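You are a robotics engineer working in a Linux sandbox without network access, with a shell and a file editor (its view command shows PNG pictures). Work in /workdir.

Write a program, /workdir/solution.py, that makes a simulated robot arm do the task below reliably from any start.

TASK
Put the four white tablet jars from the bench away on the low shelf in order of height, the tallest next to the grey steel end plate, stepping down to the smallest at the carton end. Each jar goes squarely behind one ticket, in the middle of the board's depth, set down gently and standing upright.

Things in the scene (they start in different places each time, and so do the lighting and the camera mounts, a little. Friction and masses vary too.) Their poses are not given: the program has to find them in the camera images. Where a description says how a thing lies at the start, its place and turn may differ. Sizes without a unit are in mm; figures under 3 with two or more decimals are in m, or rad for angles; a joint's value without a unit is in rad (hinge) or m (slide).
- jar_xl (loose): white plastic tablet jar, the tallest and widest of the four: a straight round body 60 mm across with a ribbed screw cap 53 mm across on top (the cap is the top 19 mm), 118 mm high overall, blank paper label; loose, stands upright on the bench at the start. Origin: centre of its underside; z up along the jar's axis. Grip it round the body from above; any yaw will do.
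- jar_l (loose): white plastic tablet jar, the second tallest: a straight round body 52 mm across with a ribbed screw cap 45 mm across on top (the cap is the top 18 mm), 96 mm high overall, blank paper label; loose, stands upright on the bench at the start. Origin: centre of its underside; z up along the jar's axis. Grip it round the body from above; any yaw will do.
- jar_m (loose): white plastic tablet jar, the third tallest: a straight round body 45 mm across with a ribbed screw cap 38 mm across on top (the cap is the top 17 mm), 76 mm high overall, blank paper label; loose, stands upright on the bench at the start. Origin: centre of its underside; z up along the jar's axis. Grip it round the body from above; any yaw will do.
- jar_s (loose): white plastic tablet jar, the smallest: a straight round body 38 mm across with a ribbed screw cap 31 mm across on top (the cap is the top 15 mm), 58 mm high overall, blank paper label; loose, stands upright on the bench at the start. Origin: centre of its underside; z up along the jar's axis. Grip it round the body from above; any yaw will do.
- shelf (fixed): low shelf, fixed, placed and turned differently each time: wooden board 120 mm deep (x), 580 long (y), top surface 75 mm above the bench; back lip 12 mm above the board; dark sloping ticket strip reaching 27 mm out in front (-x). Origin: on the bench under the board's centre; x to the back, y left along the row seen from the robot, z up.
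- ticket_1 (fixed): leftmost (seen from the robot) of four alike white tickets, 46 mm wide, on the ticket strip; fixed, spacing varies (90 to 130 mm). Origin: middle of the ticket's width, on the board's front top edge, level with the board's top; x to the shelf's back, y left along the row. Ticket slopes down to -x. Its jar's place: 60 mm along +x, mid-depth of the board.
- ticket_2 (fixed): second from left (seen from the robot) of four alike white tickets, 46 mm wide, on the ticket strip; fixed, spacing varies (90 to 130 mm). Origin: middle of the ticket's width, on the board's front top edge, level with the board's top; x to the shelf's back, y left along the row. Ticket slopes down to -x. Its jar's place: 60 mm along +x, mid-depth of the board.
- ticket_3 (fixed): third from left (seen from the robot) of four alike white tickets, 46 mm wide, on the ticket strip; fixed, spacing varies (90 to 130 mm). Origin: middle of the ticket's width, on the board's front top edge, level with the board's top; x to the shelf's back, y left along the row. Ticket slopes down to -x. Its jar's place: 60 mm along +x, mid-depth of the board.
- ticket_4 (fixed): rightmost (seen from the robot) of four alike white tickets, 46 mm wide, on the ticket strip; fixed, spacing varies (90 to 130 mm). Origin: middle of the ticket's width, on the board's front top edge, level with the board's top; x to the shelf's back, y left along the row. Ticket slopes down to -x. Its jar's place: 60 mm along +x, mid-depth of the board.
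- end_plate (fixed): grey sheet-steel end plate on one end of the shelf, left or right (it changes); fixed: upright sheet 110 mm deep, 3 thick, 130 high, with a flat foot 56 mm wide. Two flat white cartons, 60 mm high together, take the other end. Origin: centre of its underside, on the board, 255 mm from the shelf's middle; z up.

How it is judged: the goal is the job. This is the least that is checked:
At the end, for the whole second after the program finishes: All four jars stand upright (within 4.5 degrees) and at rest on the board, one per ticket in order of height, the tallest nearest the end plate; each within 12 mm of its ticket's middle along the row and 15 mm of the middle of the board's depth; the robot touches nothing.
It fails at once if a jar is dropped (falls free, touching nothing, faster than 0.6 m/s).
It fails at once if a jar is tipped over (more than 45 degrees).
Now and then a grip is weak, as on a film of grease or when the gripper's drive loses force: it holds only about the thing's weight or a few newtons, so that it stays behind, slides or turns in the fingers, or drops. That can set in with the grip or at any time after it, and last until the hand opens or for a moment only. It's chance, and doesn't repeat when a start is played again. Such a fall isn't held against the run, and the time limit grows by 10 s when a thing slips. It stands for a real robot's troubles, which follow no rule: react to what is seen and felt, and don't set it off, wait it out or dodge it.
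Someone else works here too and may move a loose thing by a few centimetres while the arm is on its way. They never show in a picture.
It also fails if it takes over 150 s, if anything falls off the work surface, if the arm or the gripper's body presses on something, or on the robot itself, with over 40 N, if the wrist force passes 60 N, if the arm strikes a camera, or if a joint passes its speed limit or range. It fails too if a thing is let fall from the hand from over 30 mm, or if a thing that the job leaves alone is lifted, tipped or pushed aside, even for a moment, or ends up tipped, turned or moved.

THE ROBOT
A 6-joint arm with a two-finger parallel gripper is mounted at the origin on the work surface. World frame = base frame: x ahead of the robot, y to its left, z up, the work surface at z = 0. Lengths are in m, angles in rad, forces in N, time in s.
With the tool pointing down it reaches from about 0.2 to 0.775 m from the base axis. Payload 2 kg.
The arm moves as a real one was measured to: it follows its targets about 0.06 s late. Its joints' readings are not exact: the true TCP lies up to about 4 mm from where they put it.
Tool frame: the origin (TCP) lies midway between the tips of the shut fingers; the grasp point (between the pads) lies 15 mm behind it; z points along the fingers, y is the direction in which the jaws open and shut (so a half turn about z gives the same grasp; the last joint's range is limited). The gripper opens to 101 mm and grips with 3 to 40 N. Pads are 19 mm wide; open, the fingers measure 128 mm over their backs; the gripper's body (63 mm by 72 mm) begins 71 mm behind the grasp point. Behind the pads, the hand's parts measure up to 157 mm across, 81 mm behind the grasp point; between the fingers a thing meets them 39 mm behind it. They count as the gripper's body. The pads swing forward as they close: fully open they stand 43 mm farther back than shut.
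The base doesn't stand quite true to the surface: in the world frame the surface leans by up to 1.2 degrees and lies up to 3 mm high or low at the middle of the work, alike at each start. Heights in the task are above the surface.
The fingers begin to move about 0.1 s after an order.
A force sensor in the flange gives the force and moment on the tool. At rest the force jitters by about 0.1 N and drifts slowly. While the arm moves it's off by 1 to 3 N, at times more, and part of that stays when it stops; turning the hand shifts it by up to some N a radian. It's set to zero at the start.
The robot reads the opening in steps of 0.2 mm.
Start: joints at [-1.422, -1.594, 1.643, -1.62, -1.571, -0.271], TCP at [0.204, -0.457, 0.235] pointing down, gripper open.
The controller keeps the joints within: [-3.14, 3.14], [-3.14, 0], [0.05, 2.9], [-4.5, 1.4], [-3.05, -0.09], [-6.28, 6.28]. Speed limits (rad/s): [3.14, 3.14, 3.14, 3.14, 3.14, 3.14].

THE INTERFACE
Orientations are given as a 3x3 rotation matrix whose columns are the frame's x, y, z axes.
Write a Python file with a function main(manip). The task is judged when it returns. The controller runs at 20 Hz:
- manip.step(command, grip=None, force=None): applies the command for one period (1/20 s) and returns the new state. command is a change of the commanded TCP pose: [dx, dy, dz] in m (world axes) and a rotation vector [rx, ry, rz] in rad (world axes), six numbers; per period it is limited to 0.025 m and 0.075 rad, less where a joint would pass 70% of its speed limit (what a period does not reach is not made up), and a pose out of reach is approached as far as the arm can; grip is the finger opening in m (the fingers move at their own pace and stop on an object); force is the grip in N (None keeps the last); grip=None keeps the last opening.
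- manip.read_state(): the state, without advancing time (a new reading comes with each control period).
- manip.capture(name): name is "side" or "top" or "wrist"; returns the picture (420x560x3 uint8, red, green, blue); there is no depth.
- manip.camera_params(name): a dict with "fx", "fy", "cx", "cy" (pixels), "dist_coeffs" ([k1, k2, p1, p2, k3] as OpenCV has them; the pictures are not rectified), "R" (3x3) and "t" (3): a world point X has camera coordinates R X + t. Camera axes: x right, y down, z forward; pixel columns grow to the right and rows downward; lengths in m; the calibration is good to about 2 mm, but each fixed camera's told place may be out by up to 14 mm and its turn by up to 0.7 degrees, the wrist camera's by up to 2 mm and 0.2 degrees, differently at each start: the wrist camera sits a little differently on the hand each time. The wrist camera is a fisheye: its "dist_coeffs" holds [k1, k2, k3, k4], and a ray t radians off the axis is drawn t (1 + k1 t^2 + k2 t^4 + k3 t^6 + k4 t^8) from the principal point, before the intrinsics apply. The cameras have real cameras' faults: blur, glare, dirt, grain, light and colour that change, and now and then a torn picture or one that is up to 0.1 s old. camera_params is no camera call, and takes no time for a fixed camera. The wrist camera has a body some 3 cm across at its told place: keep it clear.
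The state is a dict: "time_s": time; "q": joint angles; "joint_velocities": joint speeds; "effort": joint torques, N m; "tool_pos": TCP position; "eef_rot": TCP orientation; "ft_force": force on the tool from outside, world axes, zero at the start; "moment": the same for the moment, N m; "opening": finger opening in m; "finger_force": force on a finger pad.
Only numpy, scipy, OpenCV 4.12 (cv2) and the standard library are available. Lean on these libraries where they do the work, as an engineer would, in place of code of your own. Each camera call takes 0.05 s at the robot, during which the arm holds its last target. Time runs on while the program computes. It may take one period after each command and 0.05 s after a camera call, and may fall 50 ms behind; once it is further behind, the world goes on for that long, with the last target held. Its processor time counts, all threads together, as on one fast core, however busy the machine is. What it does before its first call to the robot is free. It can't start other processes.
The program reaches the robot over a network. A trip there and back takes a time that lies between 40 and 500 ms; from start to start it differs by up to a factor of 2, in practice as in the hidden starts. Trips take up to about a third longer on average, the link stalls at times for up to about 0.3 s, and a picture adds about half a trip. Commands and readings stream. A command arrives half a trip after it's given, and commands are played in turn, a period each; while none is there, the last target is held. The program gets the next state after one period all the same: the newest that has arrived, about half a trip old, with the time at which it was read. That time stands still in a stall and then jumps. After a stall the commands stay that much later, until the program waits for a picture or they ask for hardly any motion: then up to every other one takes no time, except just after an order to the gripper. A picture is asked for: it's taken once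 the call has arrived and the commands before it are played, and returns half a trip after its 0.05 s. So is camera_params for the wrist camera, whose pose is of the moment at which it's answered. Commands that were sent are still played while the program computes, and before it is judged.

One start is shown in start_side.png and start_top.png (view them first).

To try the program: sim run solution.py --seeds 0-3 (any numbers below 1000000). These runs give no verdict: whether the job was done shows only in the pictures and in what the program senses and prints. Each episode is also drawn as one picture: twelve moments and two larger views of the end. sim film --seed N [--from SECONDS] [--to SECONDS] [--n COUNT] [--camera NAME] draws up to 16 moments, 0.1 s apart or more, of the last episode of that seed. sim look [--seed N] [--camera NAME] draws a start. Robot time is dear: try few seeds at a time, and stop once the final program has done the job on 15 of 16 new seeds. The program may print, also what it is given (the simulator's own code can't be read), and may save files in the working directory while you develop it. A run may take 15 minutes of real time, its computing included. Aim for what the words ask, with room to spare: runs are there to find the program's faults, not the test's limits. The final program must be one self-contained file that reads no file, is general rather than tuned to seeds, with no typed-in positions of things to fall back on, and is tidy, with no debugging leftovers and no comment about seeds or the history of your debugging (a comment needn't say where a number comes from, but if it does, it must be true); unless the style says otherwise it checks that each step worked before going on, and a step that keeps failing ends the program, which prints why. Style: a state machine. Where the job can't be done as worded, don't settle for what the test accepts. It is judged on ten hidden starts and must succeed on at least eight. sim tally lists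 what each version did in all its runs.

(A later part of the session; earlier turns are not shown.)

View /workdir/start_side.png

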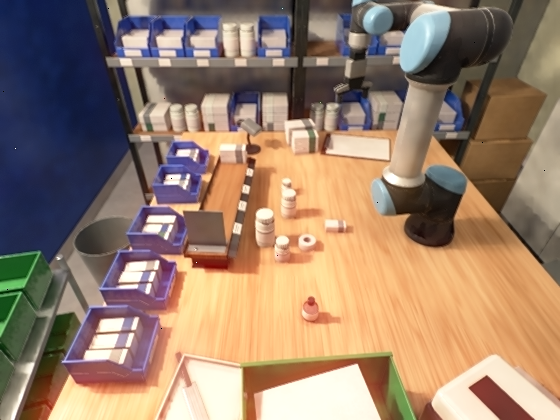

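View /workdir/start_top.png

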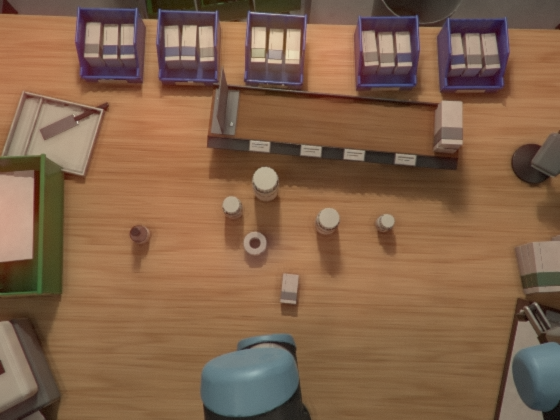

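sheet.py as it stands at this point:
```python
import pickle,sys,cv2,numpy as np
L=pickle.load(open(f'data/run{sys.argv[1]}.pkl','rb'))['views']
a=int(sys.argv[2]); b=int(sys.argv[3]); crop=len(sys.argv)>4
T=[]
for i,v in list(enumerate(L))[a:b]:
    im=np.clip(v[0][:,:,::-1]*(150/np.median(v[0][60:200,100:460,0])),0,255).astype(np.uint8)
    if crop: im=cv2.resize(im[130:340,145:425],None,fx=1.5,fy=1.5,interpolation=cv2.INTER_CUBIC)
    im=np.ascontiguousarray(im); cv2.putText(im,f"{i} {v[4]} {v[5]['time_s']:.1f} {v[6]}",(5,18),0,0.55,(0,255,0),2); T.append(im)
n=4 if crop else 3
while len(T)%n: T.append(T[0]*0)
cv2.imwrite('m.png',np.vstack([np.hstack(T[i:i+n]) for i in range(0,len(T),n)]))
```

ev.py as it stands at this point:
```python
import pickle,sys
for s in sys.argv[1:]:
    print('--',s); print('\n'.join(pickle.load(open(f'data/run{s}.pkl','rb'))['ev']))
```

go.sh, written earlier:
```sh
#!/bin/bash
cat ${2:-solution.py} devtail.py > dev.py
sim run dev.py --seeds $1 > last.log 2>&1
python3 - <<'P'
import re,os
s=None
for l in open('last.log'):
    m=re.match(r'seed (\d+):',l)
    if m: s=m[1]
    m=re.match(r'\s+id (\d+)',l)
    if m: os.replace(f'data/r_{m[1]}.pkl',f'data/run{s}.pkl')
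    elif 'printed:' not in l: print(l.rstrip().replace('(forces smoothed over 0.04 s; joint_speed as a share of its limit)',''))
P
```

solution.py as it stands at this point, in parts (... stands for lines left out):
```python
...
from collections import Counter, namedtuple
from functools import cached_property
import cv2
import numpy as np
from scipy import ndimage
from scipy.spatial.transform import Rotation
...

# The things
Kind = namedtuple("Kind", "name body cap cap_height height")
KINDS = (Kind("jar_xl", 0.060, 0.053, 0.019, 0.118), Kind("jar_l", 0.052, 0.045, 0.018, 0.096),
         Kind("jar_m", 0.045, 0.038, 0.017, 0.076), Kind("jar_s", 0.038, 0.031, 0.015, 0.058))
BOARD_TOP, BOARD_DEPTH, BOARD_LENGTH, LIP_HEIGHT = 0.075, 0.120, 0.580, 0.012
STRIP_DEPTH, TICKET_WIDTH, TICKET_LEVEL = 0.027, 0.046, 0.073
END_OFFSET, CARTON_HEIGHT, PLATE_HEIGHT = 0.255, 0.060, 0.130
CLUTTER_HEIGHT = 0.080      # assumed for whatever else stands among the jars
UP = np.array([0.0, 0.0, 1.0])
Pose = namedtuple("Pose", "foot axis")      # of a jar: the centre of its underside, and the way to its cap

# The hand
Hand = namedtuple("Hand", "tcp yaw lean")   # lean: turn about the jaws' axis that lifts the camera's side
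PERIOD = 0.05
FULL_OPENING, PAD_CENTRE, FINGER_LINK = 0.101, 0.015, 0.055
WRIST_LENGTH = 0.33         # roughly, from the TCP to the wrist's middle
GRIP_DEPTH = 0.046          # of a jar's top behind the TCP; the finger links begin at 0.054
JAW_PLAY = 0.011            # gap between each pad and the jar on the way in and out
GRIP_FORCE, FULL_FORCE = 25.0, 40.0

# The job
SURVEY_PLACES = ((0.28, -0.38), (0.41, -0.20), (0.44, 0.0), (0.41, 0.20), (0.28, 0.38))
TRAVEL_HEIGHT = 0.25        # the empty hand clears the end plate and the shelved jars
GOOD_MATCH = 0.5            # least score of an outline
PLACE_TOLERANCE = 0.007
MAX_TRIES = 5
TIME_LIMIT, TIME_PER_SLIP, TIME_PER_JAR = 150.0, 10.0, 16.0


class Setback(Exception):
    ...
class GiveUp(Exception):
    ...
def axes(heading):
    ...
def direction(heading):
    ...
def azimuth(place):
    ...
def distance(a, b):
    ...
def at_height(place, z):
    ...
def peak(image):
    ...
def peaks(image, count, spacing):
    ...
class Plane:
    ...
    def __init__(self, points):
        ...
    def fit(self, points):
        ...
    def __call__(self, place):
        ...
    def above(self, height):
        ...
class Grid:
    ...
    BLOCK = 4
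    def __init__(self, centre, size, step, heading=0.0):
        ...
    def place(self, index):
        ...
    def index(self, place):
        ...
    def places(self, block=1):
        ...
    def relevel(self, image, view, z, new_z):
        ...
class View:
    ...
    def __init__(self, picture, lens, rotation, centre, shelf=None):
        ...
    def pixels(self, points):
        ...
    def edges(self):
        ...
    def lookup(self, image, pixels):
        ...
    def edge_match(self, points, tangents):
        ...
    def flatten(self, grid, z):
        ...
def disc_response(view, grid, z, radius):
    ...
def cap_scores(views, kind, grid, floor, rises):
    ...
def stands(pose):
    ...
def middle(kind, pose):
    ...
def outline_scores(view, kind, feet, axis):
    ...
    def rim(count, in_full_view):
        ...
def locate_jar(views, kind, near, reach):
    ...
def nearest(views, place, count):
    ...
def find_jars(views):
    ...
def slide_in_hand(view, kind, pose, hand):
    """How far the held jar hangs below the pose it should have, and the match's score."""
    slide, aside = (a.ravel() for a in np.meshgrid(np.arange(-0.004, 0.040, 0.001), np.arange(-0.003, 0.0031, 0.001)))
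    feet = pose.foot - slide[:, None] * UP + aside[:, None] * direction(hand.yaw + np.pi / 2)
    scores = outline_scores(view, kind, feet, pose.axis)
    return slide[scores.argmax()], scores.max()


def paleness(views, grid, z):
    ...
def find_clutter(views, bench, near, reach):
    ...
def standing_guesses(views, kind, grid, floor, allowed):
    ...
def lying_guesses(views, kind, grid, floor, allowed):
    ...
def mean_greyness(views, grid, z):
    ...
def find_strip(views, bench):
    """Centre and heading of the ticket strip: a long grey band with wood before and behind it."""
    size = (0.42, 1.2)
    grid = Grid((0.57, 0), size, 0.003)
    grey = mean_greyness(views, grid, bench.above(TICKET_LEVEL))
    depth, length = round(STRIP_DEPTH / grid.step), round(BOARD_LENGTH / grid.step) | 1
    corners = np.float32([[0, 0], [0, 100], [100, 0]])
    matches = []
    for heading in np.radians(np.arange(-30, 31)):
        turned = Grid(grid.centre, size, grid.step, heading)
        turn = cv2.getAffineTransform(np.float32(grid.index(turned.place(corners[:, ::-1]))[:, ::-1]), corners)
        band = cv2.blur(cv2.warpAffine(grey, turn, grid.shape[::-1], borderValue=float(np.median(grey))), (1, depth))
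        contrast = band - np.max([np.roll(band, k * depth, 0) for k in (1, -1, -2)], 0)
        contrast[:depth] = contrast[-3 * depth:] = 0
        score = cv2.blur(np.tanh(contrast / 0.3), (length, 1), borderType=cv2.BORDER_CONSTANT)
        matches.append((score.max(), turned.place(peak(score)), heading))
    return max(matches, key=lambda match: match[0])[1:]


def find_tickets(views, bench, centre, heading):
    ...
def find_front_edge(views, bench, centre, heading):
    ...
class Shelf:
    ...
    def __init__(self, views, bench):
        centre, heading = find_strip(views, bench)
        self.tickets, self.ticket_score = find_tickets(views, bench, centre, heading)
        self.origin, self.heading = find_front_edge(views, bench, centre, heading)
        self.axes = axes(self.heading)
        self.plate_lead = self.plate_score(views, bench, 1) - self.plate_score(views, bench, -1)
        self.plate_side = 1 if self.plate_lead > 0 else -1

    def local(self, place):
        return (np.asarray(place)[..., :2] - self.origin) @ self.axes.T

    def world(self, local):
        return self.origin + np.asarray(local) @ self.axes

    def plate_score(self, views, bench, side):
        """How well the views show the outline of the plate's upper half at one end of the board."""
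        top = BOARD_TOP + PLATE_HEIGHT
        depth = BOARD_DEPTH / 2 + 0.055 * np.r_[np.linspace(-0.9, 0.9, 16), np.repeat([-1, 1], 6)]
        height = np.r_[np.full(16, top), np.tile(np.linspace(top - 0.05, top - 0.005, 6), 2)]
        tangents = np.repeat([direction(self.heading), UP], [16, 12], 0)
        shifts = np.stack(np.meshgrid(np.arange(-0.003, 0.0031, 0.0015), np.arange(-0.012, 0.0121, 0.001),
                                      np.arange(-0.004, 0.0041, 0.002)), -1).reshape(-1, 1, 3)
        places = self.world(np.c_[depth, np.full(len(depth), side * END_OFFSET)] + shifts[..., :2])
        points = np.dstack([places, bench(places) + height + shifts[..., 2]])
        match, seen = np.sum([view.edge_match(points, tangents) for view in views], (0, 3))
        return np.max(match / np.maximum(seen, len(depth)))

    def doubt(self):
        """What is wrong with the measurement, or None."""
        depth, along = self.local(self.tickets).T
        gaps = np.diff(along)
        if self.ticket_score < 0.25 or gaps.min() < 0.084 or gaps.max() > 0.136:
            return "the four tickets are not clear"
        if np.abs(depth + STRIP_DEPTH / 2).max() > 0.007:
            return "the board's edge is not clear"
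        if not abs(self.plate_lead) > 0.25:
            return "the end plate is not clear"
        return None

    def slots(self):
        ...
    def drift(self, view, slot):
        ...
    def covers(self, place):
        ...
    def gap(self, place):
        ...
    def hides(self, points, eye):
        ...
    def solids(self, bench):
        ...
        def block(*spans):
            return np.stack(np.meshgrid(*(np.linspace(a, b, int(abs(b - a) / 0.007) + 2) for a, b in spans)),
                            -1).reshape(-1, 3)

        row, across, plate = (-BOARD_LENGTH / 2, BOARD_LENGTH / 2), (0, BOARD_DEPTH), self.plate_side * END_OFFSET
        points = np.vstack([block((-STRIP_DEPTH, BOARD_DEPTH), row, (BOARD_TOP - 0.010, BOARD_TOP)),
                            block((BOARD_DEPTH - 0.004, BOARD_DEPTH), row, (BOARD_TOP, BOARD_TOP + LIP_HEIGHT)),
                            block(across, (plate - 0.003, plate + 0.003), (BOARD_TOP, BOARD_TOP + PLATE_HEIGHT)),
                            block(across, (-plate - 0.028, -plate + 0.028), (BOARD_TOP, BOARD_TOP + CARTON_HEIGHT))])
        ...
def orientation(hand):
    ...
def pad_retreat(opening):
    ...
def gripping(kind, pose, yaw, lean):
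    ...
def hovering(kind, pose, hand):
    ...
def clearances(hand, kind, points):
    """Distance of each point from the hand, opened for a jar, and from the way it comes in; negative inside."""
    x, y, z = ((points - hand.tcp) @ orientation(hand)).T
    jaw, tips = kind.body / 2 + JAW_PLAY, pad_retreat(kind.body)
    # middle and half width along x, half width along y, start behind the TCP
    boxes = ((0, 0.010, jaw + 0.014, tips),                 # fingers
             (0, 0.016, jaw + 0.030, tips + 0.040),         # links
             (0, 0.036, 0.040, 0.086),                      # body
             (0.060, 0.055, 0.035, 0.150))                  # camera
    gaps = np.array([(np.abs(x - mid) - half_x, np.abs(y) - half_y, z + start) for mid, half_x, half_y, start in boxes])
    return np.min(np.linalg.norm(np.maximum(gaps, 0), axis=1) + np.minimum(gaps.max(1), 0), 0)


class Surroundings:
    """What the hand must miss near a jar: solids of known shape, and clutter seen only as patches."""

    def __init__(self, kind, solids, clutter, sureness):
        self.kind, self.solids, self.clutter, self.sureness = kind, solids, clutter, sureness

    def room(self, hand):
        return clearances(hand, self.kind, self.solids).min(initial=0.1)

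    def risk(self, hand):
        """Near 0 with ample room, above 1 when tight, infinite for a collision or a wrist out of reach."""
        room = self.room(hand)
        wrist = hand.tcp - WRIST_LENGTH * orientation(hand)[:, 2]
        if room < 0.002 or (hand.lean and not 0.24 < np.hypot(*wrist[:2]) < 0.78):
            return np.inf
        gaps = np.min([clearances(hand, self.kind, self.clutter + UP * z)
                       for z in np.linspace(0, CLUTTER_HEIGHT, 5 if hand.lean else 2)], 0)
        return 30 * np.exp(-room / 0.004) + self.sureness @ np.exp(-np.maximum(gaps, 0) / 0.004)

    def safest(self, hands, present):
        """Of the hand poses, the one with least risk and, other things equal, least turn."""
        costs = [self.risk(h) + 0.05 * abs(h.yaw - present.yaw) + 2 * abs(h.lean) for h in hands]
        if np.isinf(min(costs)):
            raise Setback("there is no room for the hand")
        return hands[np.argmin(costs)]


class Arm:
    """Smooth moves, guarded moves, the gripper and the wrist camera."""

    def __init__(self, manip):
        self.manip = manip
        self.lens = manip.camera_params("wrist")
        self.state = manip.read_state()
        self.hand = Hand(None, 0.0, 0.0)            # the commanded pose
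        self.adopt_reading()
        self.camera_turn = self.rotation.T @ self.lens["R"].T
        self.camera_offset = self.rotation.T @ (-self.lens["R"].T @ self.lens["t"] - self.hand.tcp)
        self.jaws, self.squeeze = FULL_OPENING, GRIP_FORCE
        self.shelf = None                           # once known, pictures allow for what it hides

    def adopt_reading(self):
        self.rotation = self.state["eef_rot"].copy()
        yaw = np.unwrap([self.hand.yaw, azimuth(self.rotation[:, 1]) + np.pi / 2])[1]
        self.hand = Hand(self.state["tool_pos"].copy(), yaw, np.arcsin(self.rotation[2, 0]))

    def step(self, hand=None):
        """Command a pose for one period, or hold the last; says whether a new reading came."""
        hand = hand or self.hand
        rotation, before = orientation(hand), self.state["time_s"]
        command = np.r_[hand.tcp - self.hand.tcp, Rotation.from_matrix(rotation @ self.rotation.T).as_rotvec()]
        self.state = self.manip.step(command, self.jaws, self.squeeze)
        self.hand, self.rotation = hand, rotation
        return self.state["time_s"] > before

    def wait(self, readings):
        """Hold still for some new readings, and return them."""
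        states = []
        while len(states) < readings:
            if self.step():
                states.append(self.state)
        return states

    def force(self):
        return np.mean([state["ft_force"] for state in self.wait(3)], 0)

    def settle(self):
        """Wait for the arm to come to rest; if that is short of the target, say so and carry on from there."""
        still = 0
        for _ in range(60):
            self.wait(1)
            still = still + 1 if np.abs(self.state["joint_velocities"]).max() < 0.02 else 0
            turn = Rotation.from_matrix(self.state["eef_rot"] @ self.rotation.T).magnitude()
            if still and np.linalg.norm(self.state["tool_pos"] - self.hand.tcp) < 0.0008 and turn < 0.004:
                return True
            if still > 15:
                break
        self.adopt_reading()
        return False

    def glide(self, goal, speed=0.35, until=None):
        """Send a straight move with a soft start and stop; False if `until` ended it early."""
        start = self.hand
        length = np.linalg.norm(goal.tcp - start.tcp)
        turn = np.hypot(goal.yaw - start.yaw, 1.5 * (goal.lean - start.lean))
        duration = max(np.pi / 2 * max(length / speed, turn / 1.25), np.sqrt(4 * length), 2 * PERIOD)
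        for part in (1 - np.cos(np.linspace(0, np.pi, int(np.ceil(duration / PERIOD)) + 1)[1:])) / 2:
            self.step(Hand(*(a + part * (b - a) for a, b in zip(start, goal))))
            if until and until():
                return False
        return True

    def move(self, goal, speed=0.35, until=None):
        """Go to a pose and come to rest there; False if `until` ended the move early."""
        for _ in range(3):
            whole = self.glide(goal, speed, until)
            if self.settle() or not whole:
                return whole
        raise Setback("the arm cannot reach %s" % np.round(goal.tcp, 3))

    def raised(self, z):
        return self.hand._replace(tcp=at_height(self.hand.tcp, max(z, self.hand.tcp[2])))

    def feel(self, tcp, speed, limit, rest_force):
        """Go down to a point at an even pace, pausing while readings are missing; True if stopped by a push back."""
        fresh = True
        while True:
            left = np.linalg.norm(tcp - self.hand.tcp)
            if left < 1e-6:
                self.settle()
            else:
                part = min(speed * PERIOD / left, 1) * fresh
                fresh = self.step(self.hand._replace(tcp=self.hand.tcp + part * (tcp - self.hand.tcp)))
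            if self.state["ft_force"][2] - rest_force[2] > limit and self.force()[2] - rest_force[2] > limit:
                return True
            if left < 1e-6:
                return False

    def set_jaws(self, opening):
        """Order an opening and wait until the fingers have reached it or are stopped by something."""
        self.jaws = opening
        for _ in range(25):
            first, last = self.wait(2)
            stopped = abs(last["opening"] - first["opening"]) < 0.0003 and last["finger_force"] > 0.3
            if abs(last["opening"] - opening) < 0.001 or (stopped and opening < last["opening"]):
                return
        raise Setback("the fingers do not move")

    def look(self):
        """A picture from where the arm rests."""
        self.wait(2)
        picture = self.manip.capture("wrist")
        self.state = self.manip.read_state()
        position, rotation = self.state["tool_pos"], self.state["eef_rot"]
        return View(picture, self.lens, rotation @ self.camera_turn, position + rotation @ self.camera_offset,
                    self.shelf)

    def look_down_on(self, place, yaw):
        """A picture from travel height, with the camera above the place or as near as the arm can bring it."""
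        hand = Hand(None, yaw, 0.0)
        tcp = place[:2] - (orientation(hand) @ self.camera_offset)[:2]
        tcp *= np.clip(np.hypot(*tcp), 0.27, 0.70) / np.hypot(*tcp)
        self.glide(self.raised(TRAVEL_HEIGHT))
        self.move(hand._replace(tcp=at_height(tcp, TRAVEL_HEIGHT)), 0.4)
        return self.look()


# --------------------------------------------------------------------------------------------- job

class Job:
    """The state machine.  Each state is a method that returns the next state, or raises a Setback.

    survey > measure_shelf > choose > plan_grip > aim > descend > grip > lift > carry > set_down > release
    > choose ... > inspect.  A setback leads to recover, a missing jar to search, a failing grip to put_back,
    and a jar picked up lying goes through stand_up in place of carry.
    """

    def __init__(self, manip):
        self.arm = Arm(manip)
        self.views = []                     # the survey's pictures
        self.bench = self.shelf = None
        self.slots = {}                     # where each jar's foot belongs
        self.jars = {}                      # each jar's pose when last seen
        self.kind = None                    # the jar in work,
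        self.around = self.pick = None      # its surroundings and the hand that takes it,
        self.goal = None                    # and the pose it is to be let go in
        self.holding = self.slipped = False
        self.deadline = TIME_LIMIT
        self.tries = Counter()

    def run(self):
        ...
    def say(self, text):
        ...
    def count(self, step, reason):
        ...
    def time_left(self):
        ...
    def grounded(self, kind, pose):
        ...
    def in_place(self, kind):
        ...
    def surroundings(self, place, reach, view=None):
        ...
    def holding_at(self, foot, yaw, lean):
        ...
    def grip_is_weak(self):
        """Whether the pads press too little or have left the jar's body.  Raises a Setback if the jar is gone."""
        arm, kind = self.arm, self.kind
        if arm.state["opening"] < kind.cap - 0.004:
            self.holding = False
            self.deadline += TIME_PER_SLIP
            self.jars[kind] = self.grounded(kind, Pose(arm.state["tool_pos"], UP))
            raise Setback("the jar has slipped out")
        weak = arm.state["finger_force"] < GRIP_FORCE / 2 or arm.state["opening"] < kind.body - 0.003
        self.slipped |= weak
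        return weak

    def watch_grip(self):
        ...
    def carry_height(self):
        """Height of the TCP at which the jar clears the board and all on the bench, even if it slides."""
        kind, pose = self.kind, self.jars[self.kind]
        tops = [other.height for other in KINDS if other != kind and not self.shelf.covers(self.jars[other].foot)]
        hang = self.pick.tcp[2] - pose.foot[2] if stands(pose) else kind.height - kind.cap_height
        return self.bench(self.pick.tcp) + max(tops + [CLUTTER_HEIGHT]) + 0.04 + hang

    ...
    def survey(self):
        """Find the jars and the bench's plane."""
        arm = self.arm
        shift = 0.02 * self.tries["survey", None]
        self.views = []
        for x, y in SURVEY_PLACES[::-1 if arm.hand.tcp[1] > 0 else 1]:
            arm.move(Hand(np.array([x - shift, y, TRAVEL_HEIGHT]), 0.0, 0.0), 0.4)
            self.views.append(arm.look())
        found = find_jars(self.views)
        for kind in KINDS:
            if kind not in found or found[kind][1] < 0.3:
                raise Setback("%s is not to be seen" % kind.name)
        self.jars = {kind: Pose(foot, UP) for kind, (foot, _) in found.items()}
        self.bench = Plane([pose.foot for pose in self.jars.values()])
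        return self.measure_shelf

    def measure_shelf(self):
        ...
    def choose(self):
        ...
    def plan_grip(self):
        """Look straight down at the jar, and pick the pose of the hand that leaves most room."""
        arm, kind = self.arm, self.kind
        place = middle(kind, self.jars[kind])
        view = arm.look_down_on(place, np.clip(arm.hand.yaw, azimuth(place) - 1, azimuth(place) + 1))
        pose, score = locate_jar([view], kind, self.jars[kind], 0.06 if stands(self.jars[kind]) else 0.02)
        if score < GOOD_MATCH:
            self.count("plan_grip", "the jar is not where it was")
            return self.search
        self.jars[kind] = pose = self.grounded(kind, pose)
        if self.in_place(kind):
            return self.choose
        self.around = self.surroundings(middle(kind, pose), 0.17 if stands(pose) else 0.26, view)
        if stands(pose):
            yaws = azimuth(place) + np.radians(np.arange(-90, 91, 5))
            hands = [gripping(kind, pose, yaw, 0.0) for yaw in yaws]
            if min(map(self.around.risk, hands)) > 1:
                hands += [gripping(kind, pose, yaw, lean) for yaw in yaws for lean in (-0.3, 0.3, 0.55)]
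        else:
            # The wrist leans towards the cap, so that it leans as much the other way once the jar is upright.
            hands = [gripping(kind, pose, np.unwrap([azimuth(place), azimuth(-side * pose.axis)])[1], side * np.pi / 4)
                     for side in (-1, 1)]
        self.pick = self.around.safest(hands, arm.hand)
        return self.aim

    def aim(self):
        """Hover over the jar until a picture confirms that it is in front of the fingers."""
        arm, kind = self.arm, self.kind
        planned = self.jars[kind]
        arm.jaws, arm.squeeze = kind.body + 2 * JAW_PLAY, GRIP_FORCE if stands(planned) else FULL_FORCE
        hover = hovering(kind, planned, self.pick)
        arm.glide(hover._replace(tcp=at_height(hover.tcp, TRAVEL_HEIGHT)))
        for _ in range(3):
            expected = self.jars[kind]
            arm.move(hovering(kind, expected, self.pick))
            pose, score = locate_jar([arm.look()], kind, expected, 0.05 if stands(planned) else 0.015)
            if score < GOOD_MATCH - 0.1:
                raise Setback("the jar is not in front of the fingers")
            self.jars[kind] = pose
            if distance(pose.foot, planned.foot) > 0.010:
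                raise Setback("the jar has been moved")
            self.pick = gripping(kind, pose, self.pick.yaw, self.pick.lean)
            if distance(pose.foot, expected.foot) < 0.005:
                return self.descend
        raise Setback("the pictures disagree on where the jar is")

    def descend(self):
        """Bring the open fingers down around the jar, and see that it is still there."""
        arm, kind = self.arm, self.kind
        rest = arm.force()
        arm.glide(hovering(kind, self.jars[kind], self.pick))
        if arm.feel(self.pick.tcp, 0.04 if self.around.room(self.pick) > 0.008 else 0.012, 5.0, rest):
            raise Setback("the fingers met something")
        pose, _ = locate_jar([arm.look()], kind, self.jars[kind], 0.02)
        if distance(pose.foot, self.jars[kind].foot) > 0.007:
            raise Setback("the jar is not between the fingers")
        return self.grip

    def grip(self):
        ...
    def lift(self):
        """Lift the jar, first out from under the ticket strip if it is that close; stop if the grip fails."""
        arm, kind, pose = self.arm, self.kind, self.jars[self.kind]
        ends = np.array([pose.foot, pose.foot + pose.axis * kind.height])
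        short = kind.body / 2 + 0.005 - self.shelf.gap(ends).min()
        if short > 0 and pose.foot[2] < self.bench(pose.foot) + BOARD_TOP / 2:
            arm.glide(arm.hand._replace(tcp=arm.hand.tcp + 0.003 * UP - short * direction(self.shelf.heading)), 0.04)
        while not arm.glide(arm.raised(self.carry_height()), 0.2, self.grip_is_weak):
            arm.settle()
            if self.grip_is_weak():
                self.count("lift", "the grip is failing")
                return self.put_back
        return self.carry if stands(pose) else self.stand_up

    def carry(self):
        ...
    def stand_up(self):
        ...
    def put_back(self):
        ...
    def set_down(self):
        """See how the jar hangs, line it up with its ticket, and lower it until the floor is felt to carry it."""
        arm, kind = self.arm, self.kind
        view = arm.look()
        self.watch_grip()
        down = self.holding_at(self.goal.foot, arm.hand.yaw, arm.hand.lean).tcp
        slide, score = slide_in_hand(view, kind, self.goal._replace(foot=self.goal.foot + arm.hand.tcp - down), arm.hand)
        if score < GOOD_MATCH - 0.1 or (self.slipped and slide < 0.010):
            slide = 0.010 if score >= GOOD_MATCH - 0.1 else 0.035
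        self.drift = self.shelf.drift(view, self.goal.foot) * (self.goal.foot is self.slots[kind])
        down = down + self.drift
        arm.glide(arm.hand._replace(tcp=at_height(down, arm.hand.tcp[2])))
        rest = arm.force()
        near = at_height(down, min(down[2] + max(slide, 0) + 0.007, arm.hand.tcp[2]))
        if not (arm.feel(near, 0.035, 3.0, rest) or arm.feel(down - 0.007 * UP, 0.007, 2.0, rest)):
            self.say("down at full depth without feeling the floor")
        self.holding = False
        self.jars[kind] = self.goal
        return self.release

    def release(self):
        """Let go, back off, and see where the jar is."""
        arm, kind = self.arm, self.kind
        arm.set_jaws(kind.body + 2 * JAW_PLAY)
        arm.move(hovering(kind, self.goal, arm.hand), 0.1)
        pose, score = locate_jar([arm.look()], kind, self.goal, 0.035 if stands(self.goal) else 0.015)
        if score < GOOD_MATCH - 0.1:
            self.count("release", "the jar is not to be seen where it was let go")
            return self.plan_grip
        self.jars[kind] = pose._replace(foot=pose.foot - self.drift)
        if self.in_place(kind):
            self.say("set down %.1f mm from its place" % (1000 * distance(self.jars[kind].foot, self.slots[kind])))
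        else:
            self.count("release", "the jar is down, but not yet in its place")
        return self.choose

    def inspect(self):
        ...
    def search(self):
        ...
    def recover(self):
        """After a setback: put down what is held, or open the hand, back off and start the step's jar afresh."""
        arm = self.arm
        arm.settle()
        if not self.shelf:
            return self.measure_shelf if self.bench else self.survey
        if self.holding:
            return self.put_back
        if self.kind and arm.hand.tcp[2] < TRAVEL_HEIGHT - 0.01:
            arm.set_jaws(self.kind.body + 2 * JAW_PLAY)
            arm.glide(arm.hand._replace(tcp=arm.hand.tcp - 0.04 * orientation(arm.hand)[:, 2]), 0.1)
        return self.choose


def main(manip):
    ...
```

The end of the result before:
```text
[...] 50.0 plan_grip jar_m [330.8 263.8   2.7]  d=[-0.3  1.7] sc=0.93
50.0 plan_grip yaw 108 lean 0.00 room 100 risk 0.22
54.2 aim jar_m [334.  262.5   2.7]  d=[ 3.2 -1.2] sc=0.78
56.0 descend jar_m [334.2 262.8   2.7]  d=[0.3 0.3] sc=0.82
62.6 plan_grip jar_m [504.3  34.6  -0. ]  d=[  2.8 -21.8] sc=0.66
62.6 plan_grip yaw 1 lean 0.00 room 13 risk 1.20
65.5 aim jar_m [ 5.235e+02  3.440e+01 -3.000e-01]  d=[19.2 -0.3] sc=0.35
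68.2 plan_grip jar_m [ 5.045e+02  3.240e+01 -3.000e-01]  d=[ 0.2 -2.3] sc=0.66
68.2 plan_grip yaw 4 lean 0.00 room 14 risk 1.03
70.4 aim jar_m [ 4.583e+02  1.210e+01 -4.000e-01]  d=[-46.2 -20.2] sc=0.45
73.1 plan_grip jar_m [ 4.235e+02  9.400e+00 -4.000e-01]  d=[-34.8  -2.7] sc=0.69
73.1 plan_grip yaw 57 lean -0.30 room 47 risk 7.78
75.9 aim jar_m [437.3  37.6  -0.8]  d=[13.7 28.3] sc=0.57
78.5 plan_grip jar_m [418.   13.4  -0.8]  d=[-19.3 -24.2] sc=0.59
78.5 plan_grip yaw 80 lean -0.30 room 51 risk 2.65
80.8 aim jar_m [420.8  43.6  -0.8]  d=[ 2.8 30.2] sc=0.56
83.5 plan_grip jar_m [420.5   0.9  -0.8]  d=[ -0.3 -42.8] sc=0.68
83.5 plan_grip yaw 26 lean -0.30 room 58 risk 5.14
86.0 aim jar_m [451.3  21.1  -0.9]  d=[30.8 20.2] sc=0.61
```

```bash
cd /workdir; python3 sheet.py 9 20 26; cp m.png m0.png; python3 sheet.py 25 1 7; python3 - <<'E'
from solution import *
import pickle
L=pickle.load(open('data/run25.pkl','rb'))['views']; V=[View(*l[:4]) for l in L[:7]]
J=find_jars(V[:5]); b=Plane([j[0] for j in J.values()]); print(b.slope,find_strip(V[:5],b),find_strip(V,b)); S=Shelf(V,b); print(S.origin,S.local(S.tickets),S.plate_score(V,b,1),S.plate_score(V,b,-1))
for s in (4,8,42):
    R=pickle.load(open(f'data/run{s}.pkl','rb')); L=R['views']; V=[View(*l[:4]) for l in L]
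    J=find_jars(V[:5]); b=Plane([j[0] for j in J.values()]); S=Shelf(V[:7],b)
    for v,ks in zip(V[-2:],(KINDS[2:],KINDS[:2])):
        for k in ks:
            sl=R['slots'][k.name]; p,_=locate_jar([v],k,Pose(sl,UP),0.02); print(s,k.name,np.round((p.foot-sl)[:2]*1e3,1),np.round(S.drift(v,sl)[:2]*1e3,1))
E
```

View /workdir/m0.png

View /workdir/m.png

```text
[-0.00227076  0.01651481] (array([0.5977213 , 0.12703554]), np.float64(-0.017453292519943295)) (array([0.59777366, 0.13003509]), np.float64(-0.017453292519943295))
[0.61060296 0.12972953] [[-0.01138621 -0.2274954 ]
 [-0.01218112 -0.10249793]
 [-0.01277889 -0.00849983]
 [-0.01347841  0.10149795]] 0.056512322 0.12937765
4 jar_m [ 2.2 -3.3] [ 2.3 -0.2]
4 jar_s [2.8 1.3] [2.8 0.2]
4 jar_xl [ 1.2 -3.8] [ 0.8 -0.8]
4 jar_l [ 0.2 -1.7] [ 0.8 -1.2]
8 jar_m [ 1.2 -0.2] [1.8 0.2]
8 jar_s [-1.2 -1.8] [ 1.2 -0.2]
8 jar_xl [ 0.8 -0.3] [1.2 0.2]
8 jar_l [ 0.2 -0.8] [ 0.8 -0.2]
42 jar_m [ 2.2 -0.8] [-0.2 -1.2]
42 jar_s [ 1.8 -2.3] [ 0.8 -1.8]
42 jar_xl [ 3.8 -2.3] [ 1.2 -0.8]
42 jar_l [ 3.2 -1.3] [ 1.2 -0.2]
```

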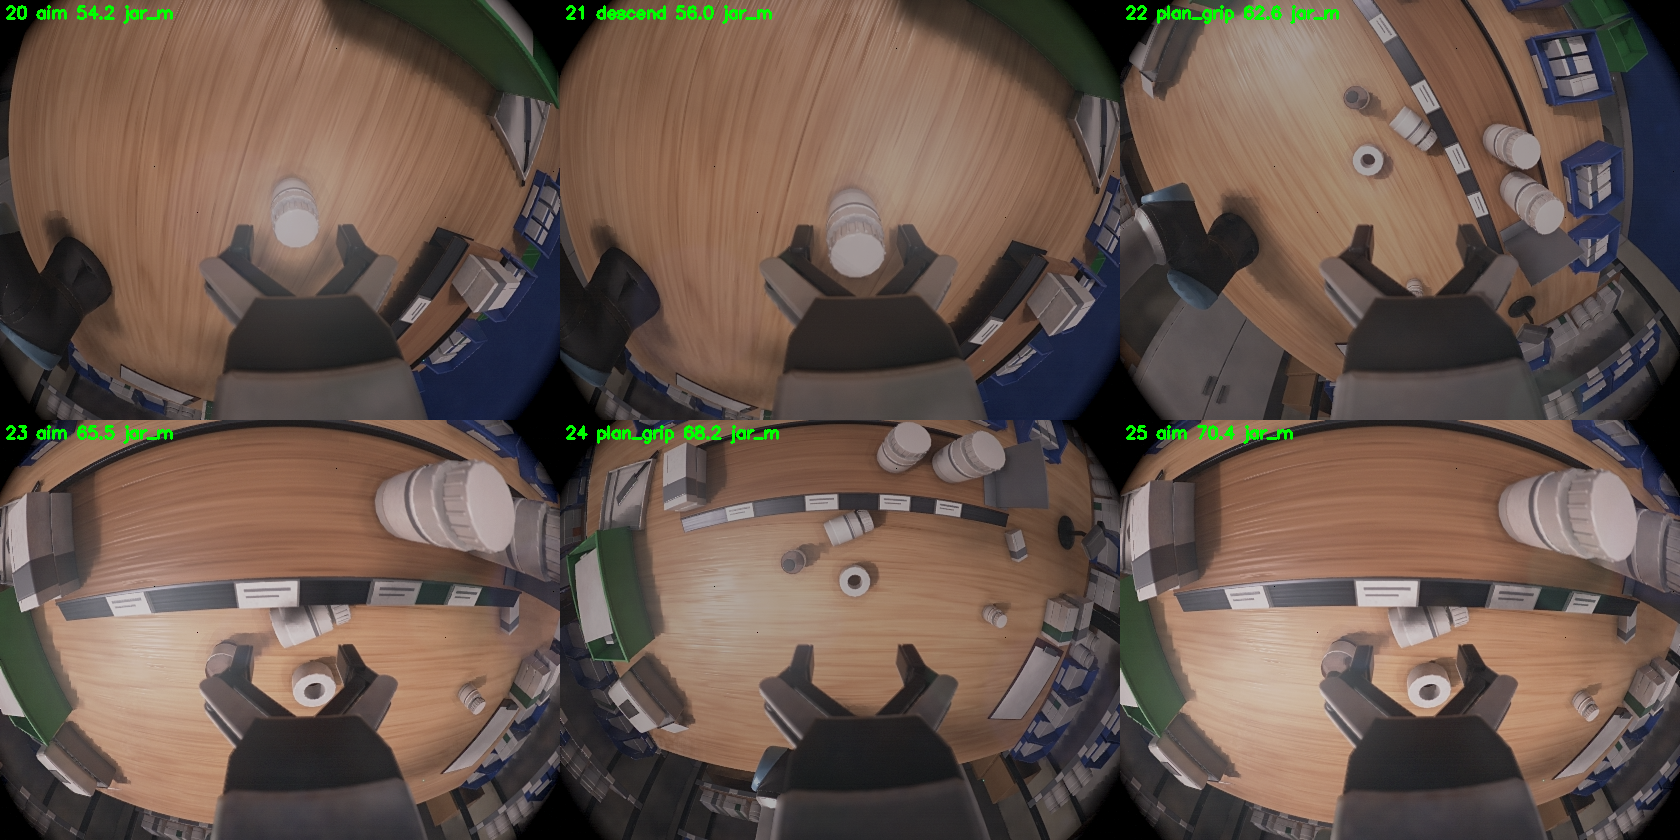

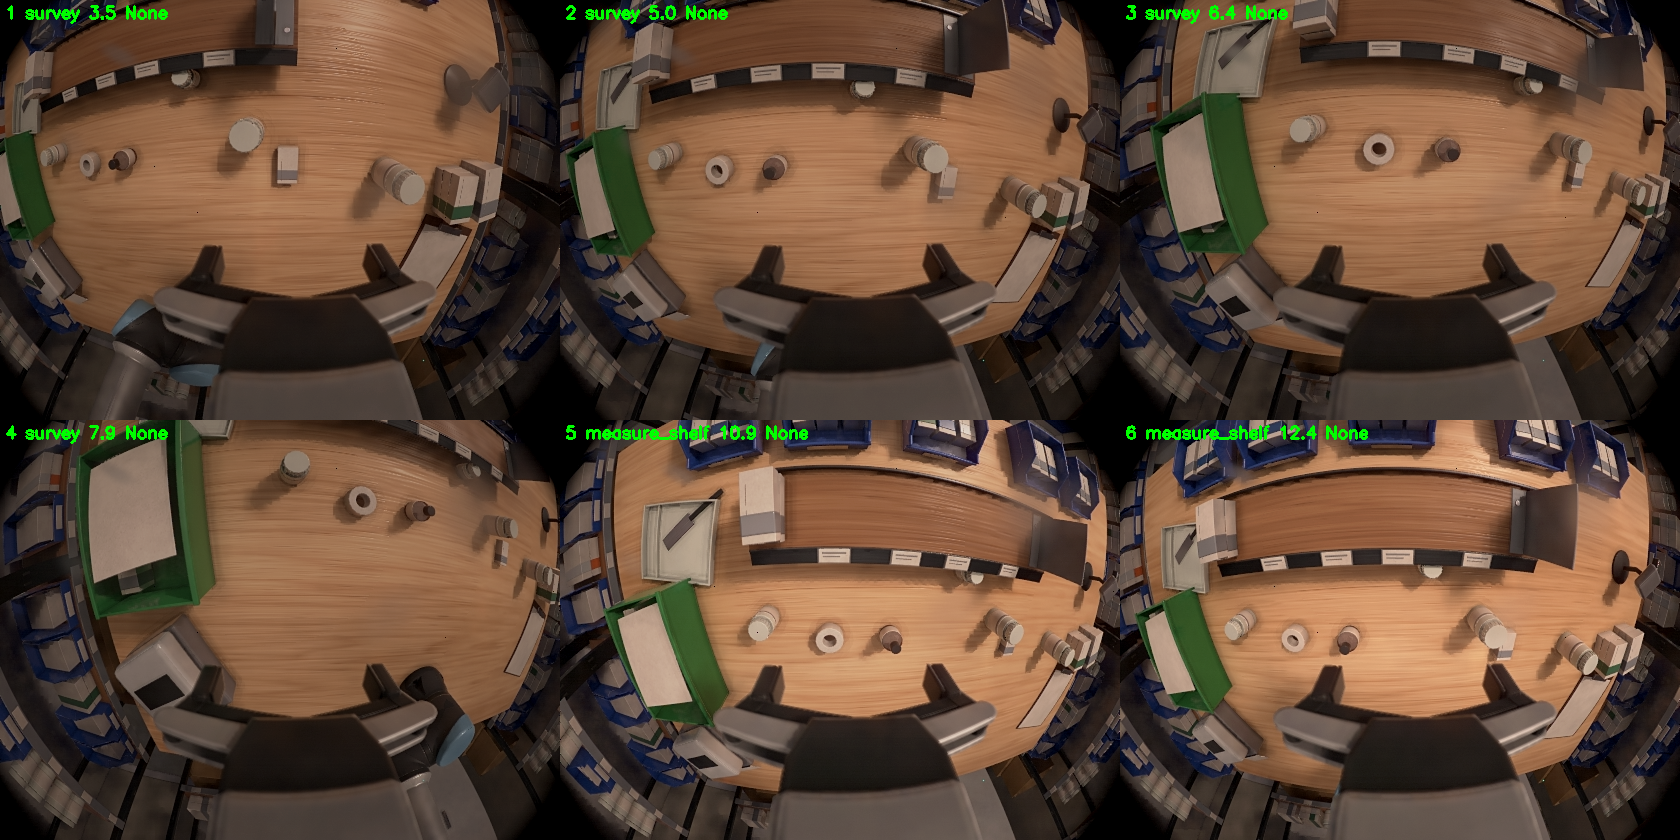

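```bash
cd /workdir; python3 - <<'E'
s=open('solution.py').read()
def cut(s,a,b,new):
    i=s.index(a); j=s.index(b,i) if b else len(s); return s[:i]+new+s[j:]
def rep(a,b):
    global s
    assert s.count(a)==1,(a,s.count(a)); s=s.replace(a,b)
rep("round(BOARD_LENGTH / grid.step) | 1","round(BARE_LENGTH / grid.step) | 1")
rep("END_OFFSET, CARTON_HEIGHT, PLATE_HEIGHT = 0.255, 0.060, 0.130\n","""END_OFFSET, END_WIDTH, CARTON_HEIGHT, PLATE_HEIGHT = 0.255, 0.056, 0.060, 0.130
BARE_LENGTH = 2 * END_OFFSET - END_WIDTH    # of the board, between the plate's foot and the cartons
""")
rep("(-plate - 0.028, -plate + 0.028), (BOARD_TOP, BOARD_TOP + CARTON_HEIGHT))])","(-plate - END_WIDTH / 2, -plate + END_WIDTH / 2),\n                                  (BOARD_TOP, BOARD_TOP + CARTON_HEIGHT))])")
s=cut(s,"        self.origin, self.heading = find_front_edge","    def local(",'''        self.origin, self.heading = find_front_edge(views, bench, self.tickets[:, :2].mean(0), heading)
        self.axes = axes(self.heading)
        (other_score, _, _), (score, along, self.plate_side) = sorted(self.match_plate(views, bench, side)
                                                                      for side in (-1, 1))
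        self.plate_lead = score - other_score
        self.origin = self.world((0, along))

''')
s=cut(s,"    def plate_score","        top = BOARD",'''    def match_plate(self, views, bench, side):
        """How well the outline of the plate's upper half fits at one end, the shift it needs, and that end."""
''')
rep("np.arange(-0.012, 0.0121, 0.001),\n                                      np.arange(-0.004, 0.0041, 0.002))","np.arange(-0.03, 0.0301, 0.0015),\n                                      np.arange(-0.004, 0.0041, 0.002))")
rep("        return np.max(match / np.maximum(seen, len(depth)))","        scores = match / np.maximum(seen, len(depth))\n        return scores.max(), shifts[scores.argmax(), 0, 1], side")
rep("if not abs(self.plate_lead) > 0.25:","if self.plate_lead < 0.2:")
rep("if still > 15:","if still > 25:")
rep("        self.holding = self.slipped = False\n","        self.drift = np.zeros(3)            # of the ticket, seen from the set-down, against the survey\n        self.holding = self.slipped = self.lost = False\n")
rep("            self.holding = False\n            self.deadline","            self.holding, self.lost = False, True\n            self.deadline")
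rep('''            if score < GOOD_MATCH - 0.1:
                raise Setback("the jar is not in front of the fingers")
            self.jars[kind] = pose
''','''            self.lost = score < FAIR_MATCH or self.tries["aim", kind] > 0 and distance(pose.foot, planned.foot) > 0.010
            if score < FAIR_MATCH:
                raise Setback("the jar is not in front of the fingers")
            self.jars[kind] = pose
''')
s=cut(s,"            self.lost = score < FAIR","            self.pick = gripping(kind, pose, self.pick.yaw",'''            if score < FAIR_MATCH:
                raise Setback("the jar is not in front of the fingers")
            self.jars[kind] = pose
            if distance(pose.foot, planned.foot) > 0.010:
                raise Setback("the jar has been moved")
''')
rep("        rest = arm.force()\n        arm.glide(hovering(","        arm.set_jaws(kind.body + 2 * JAW_PLAY)\n        rest = arm.force()\n        arm.glide(hovering(")
s=cut(s,"        while not arm.glide(arm.raised(self.carry","        return self.carry if",'''        if not arm.glide(arm.raised(self.carry_height()), 0.2, self.grip_is_weak):
            raise Setback("the grip is failing")
''')
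s=cut(s,"        slide, score = slide_in_hand","        down = down + self.drift",'''        held = self.goal._replace(foot=self.goal.foot + arm.hand.tcp - down)
        slide, score = slide_in_hand(view, kind, held, arm.hand)
        if score < FAIR_MATCH or arm.state["opening"] < kind.body - 0.003:
            slide = MAX_SLIDE
        margin = 0.014 if self.slipped else 0.007
        at_ticket = distance(self.goal.foot, self.slots[kind]) < 0.001
        self.drift = self.shelf.drift(view, self.goal.foot) if at_ticket else np.zeros(3)
''')
rep("max(slide, 0) + 0.007,","max(slide, 0) + margin,")
rep("np.arange(-0.004, 0.040, 0.001), np.arange(-0.003, 0.0031, 0.001)))","np.arange(-0.004, MAX_SLIDE, 0.001),\n                                                   np.arange(-0.003, 0.0031, 0.001)))")
rep("+ 0.04 + hang","+ MAX_SLIDE + hang")
rep("GRIP_FORCE, FULL_FORCE = 25.0, 40.0\n","MAX_SLIDE = 0.040           # a jar that has slid further has left the pads\nGRIP_FORCE, FULL_FORCE = 25.0, 40.0\n")
s=s.replace("GOOD_MATCH - 0.1","FAIR_MATCH")
rep("GOOD_MATCH = 0.5            # least score of an outline","GOOD_MATCH, FAIR_MATCH = 0.5, 0.4   # least score of an outline: from afar, and in the hand's shadow")
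rep('''        self.jars[kind] = pose
        return self.plan_grip''','''        self.jars[kind], self.lost = pose, False
        return self.plan_grip''')
rep('''            self.count("plan_grip", "the jar is not where it was")
            return self.search''','''            self.lost = True
            raise Setback("the jar is not where it was")''')
rep('''[:, 2]), 0.1)
        return self.choose''','''[:, 2]), 0.1)
        if self.time_left() < TIME_PER_JAR:
            raise GiveUp("no time is left to try again")
        return self.search if self.lost or self.tries["aim", self.kind] > 1 else self.choose''')
open('solution.py','w').write(s)
E
cat > t13.py <<'E'
from solution import *
import pickle,sys,time
for s in sys.argv[1:]:
    L=[l for l in pickle.load(open(f'data/run{s}.pkl','rb'))['views'] if l[4] in('survey','measure_shelf')][:7]; V=[View(*l[:4]) for l in L]
    J=find_jars([v for v,l in zip(V,L) if l[4]=='survey']); b=Plane([j[0] for j in J.values()]); c,h=find_strip(V,b); t=time.process_time(); S=Shelf(V,b); print(s,np.round(b.slope,3),S.doubt(),round(S.ticket_score,2),round(S.plate_lead,2),S.plate_side,np.round(S.local(c)*1e3),np.round(S.local(S.tickets)[:,1]*1e3),round(time.process_time()-t,2))
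E
python3 t13.py 2 3 4 5 6 7 8 9 10 11 25 42; ./go.sh 25,36; python3 ev.py 25 36 | grep -v -E 'jar_(xl|l|m) '
```

```text
2 [0.003 0.014] None 0.72 0.76 1 [-14.  -3.] [-166.  -61.   52.  171.] 0.17
3 [0.003 0.022] None 0.78 0.55 1 [-12.  -5.] [-158.  -52.   62.  166.] 0.2
4 [0.005 0.016] None 0.61 0.7 -1 [-14.   5.] [-151.  -51.   66.  165.] 0.19
5 [-0.001  0.016] None 0.84 0.62 1 [-14.   1.] [-155.  -58.   49.  165.] 0.17
6 [0.014 0.018] None 0.69 0.71 1 [-13.   1.] [-157.  -46.   59.  168.] 0.16
7 [0.004 0.017] None 0.89 0.71 1 [-13.  -4.] [-164.  -58.   61.  173.] 0.19
8 [-0.02   0.017] None 0.63 0.71 -1 [-12.   4.] [-155.  -56.   51.  167.] 0.18
9 [-0.001  0.014] None 0.6 0.68 -1 [-14.  -1.] [-152.  -60.   49.  176.] 0.27
10 [-0.005  0.016] None 0.59 0.68 -1 [-14.   6.] [-155.  -54.   58.  162.] 0.18
11 [-0.001  0.008] None 0.73 0.59 -1 [-12.   6.] [-171.  -54.   64.  173.] 0.2
25 [-0.002  0.017] None 0.66 0.76 -1 [-13.  10.] [-167.  -42.   52.  162.] 0.25
42 [0.006 0.013] None 0.71 0.52 1 [-14.   2.] [-164.  -44.   50.  177.] 0.18
seed 25: ran (111.63 s, 2.04 s of it while the program computed)
  peaks : {'wrist_N': 11.93, 'joint_speed': 0.4}
      12.6 s  the end plate is on the right
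      29.4 s  jar_xl: set down 2.1 mm from its place
      44.9 s  jar_l: set down 2.1 mm from its place
      60.8 s  jar_m: set down 1.0 mm from its place
      70.2 s  jar_s: lift: the grip is failing
      72.8 s  jar_s: down at full depth without feeling the floor
      74.8 s  jar_s: release: the jar is down, but not yet in its place
      83.5 s  jar_s: lift: the grip is failing
      86.2 s  jar_s: down at full depth without feeling the floor
      88.3 s  jar_s: release: the jar is down, but not yet in its place
     105.3 s  jar_s: set down 1.8 mm from its place
    All four jars stand in their places.
seed 36: ran (95.26 s, 1.51 s of it while the program computed)
  peaks : {'wrist_N': 11.32, 'joint_speed': 0.44}
      12.2 s  the end plate is on the right
      29.1 s  jar_xl: set down 0.5 mm from its place
      44.0 s  jar_l: set down 0.5 mm from its place
      59.6 s  jar_m: set down 0.0 mm from its place
      67.6 s  jar_s: lift: the grip is failing
      72.9 s  jar_s: release: the jar is down, but not yet in its place
      89.0 s  jar_s: set down 1.0 mm from its place
    All four jars stand in their places.
seed 25 drawn, picture: /workdir/pics/film_37_25.png
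seed 36 drawn, picture: /workdir/pics/film_37_36.png
2 run
-- 25
12.6 measure_shelf shelf [0.60890026 0.07051453] -0.023 tk 0.66 lead 0.74 [[-11.2, -168.2], [-11.9, -43.2], [-12.4, 50.7], [-13.1, 160.7]] slope [0.00483733 0.01600342] z -0.0018
15.1 plan_grip yaw 24 lean 0.00 room 100 risk 0.01
24.1 set_down slide 0 sc=0.71
24.1 set_down drift [ 1.2 -6.2]
27.8 set_down touch -2.8 open 58.9
31.6 plan_grip yaw 39 lean 0.00 room 59 risk 0.00
40.1 set_down slide 1 sc=0.79
40.1 set_down drift [ 2.3 -6.2]
43.3 set_down touch -1.8 open 50.9
47.3 plan_grip yaw 87 lean 0.00 room 42 risk 0.00
56.0 set_down slide 1 sc=0.84
56.0 set_down drift [ 2.8 -5.2]
59.0 set_down touch -0.8 open 43.9
63.0 plan_grip jar_s [569.2 -31.8  -1.7]  d=[-2.8 -3.8] sc=0.85
63.0 plan_grip yaw -3 lean 0.55 room 9 risk 2.81
66.6 aim jar_s [570.  -31.   -1.8]  d=[0.8 0.8] sc=0.81
69.0 descend jar_s [572.2 -30.2  -1.8]  d=[2.2 0.8] sc=0.74
70.8 set_down slide 0 sc=0.25
72.8 set_down touch -7.0 open 37.8
74.8 release jar_s [569.3 -30.4  -1.8]  d=[13.8  0.3] sc=0.83
77.3 plan_grip jar_s [567.6 -29.2  -1.8]  d=[-1.8  1.3] sc=0.88
77.3 plan_grip yaw -3 lean 0.55 room 11 risk 1.99
79.9 aim jar_s [569.3 -30.9  -1.7]  d=[ 1.8 -1.8] sc=0.84
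82.2 descend jar_s [569.1 -31.2  -1.7]  d=[-0.2 -0.2] sc=0.87
84.0 set_down slide 10 sc=0.89
86.2 set_down touch -7.0 open 37.8
88.3 release jar_s [555.8 -30.4  -1.7]  d=[0.2 0.3] sc=0.88
90.8 plan_grip jar_s [554.1 -29.1  -1.7]  d=[-1.8  1.3] sc=0.92
90.8 plan_grip yaw -3 lean 0.30 room 17 risk 0.44
93.0 aim jar_s [555.3 -29.9  -1.8]  d=[ 1.2 -0.8] sc=0.86
95.2 descend jar_s [554.6 -30.1  -1.8]  d=[-0.8 -0.3] sc=0.77
100.2 set_down slide 1 sc=0.77
100.2 set_down drift [ 4.2 -3.3]
103.4 set_down touch -1.8 open 36.9
105.3 release jar_s [675.8 225.1  77.9]  d=[ 3.2 -4.8] sc=0.90
108.6 inspect jar_s [674.8 230.6  77.9]  d=[2.2 0.8] sc=0.91
-- 36
12.2 measure_shelf shelf [0.6066139  0.02912691] -0.017 tk 0.71 lead 0.70 [[-13.7, -165.7], [-13.6, -51.7], [-13.6, 54.2], [-13.5, 169.2]] slope [-0.00195406  0.01279885] z -0.0023
14.8 plan_grip yaw -4 lean 0.00 room 37 risk 0.01
24.4 set_down slide 3 sc=0.80
24.4 set_down drift [-0.2 -1.2]
27.6 set_down touch 1.3 open 58.7
31.4 plan_grip yaw -76 lean 0.00 room 100 risk 0.00
39.6 set_down slide 2 sc=0.81
39.6 set_down drift [ 0.8 -1.2]
42.5 set_down touch -0.1 open 50.9
47.0 plan_grip yaw -23 lean 0.00 room 100 risk 0.00
55.5 set_down slide 0 sc=0.82
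55.5 set_down drift [ 1.8 -0.2]
58.1 set_down touch 0.3 open 44.1
62.0 plan_grip jar_s [555.2 195.2   0. ]  d=[ 0.2 -0.8] sc=0.96
62.0 plan_grip yaw -1 lean 0.30 room 19 risk 0.24
64.7 aim jar_s [556.  193.5   0. ]  d=[ 0.8 -1.8] sc=0.90
66.8 descend jar_s [556.2 193.8   0. ]  d=[0.2 0.3] sc=0.85
68.0 set_down slide 1 sc=0.82
71.2 set_down touch -7.0 open 37.8
72.9 release jar_s [556.8 191.2   0. ]  d=[ 0.8 -2.3] sc=0.90
74.9 plan_grip jar_s [554.5 193.    0. ]  d=[-2.2  1.8] sc=0.95
74.9 plan_grip yaw -1 lean 0.30 room 20 risk 0.18
77.0 aim jar_s [557.3 191.8   0. ]  d=[ 2.8 -1.3] sc=0.89
79.1 descend jar_s [556.  191.5   0. ]  d=[-1.2 -0.3] sc=0.81
84.2 set_down slide 2 sc=0.76
84.2 set_down drift [ 2.3 -0.8]
87.3 set_down touch -0.1 open 37.1
89.0 release jar_s [672.7 196.6  74.8]  d=[ 3.2 -0.8] sc=0.74
92.3 inspect jar_s [671.2 198.1  74.8]  d=[1.8 0.8] sc=0.94
```

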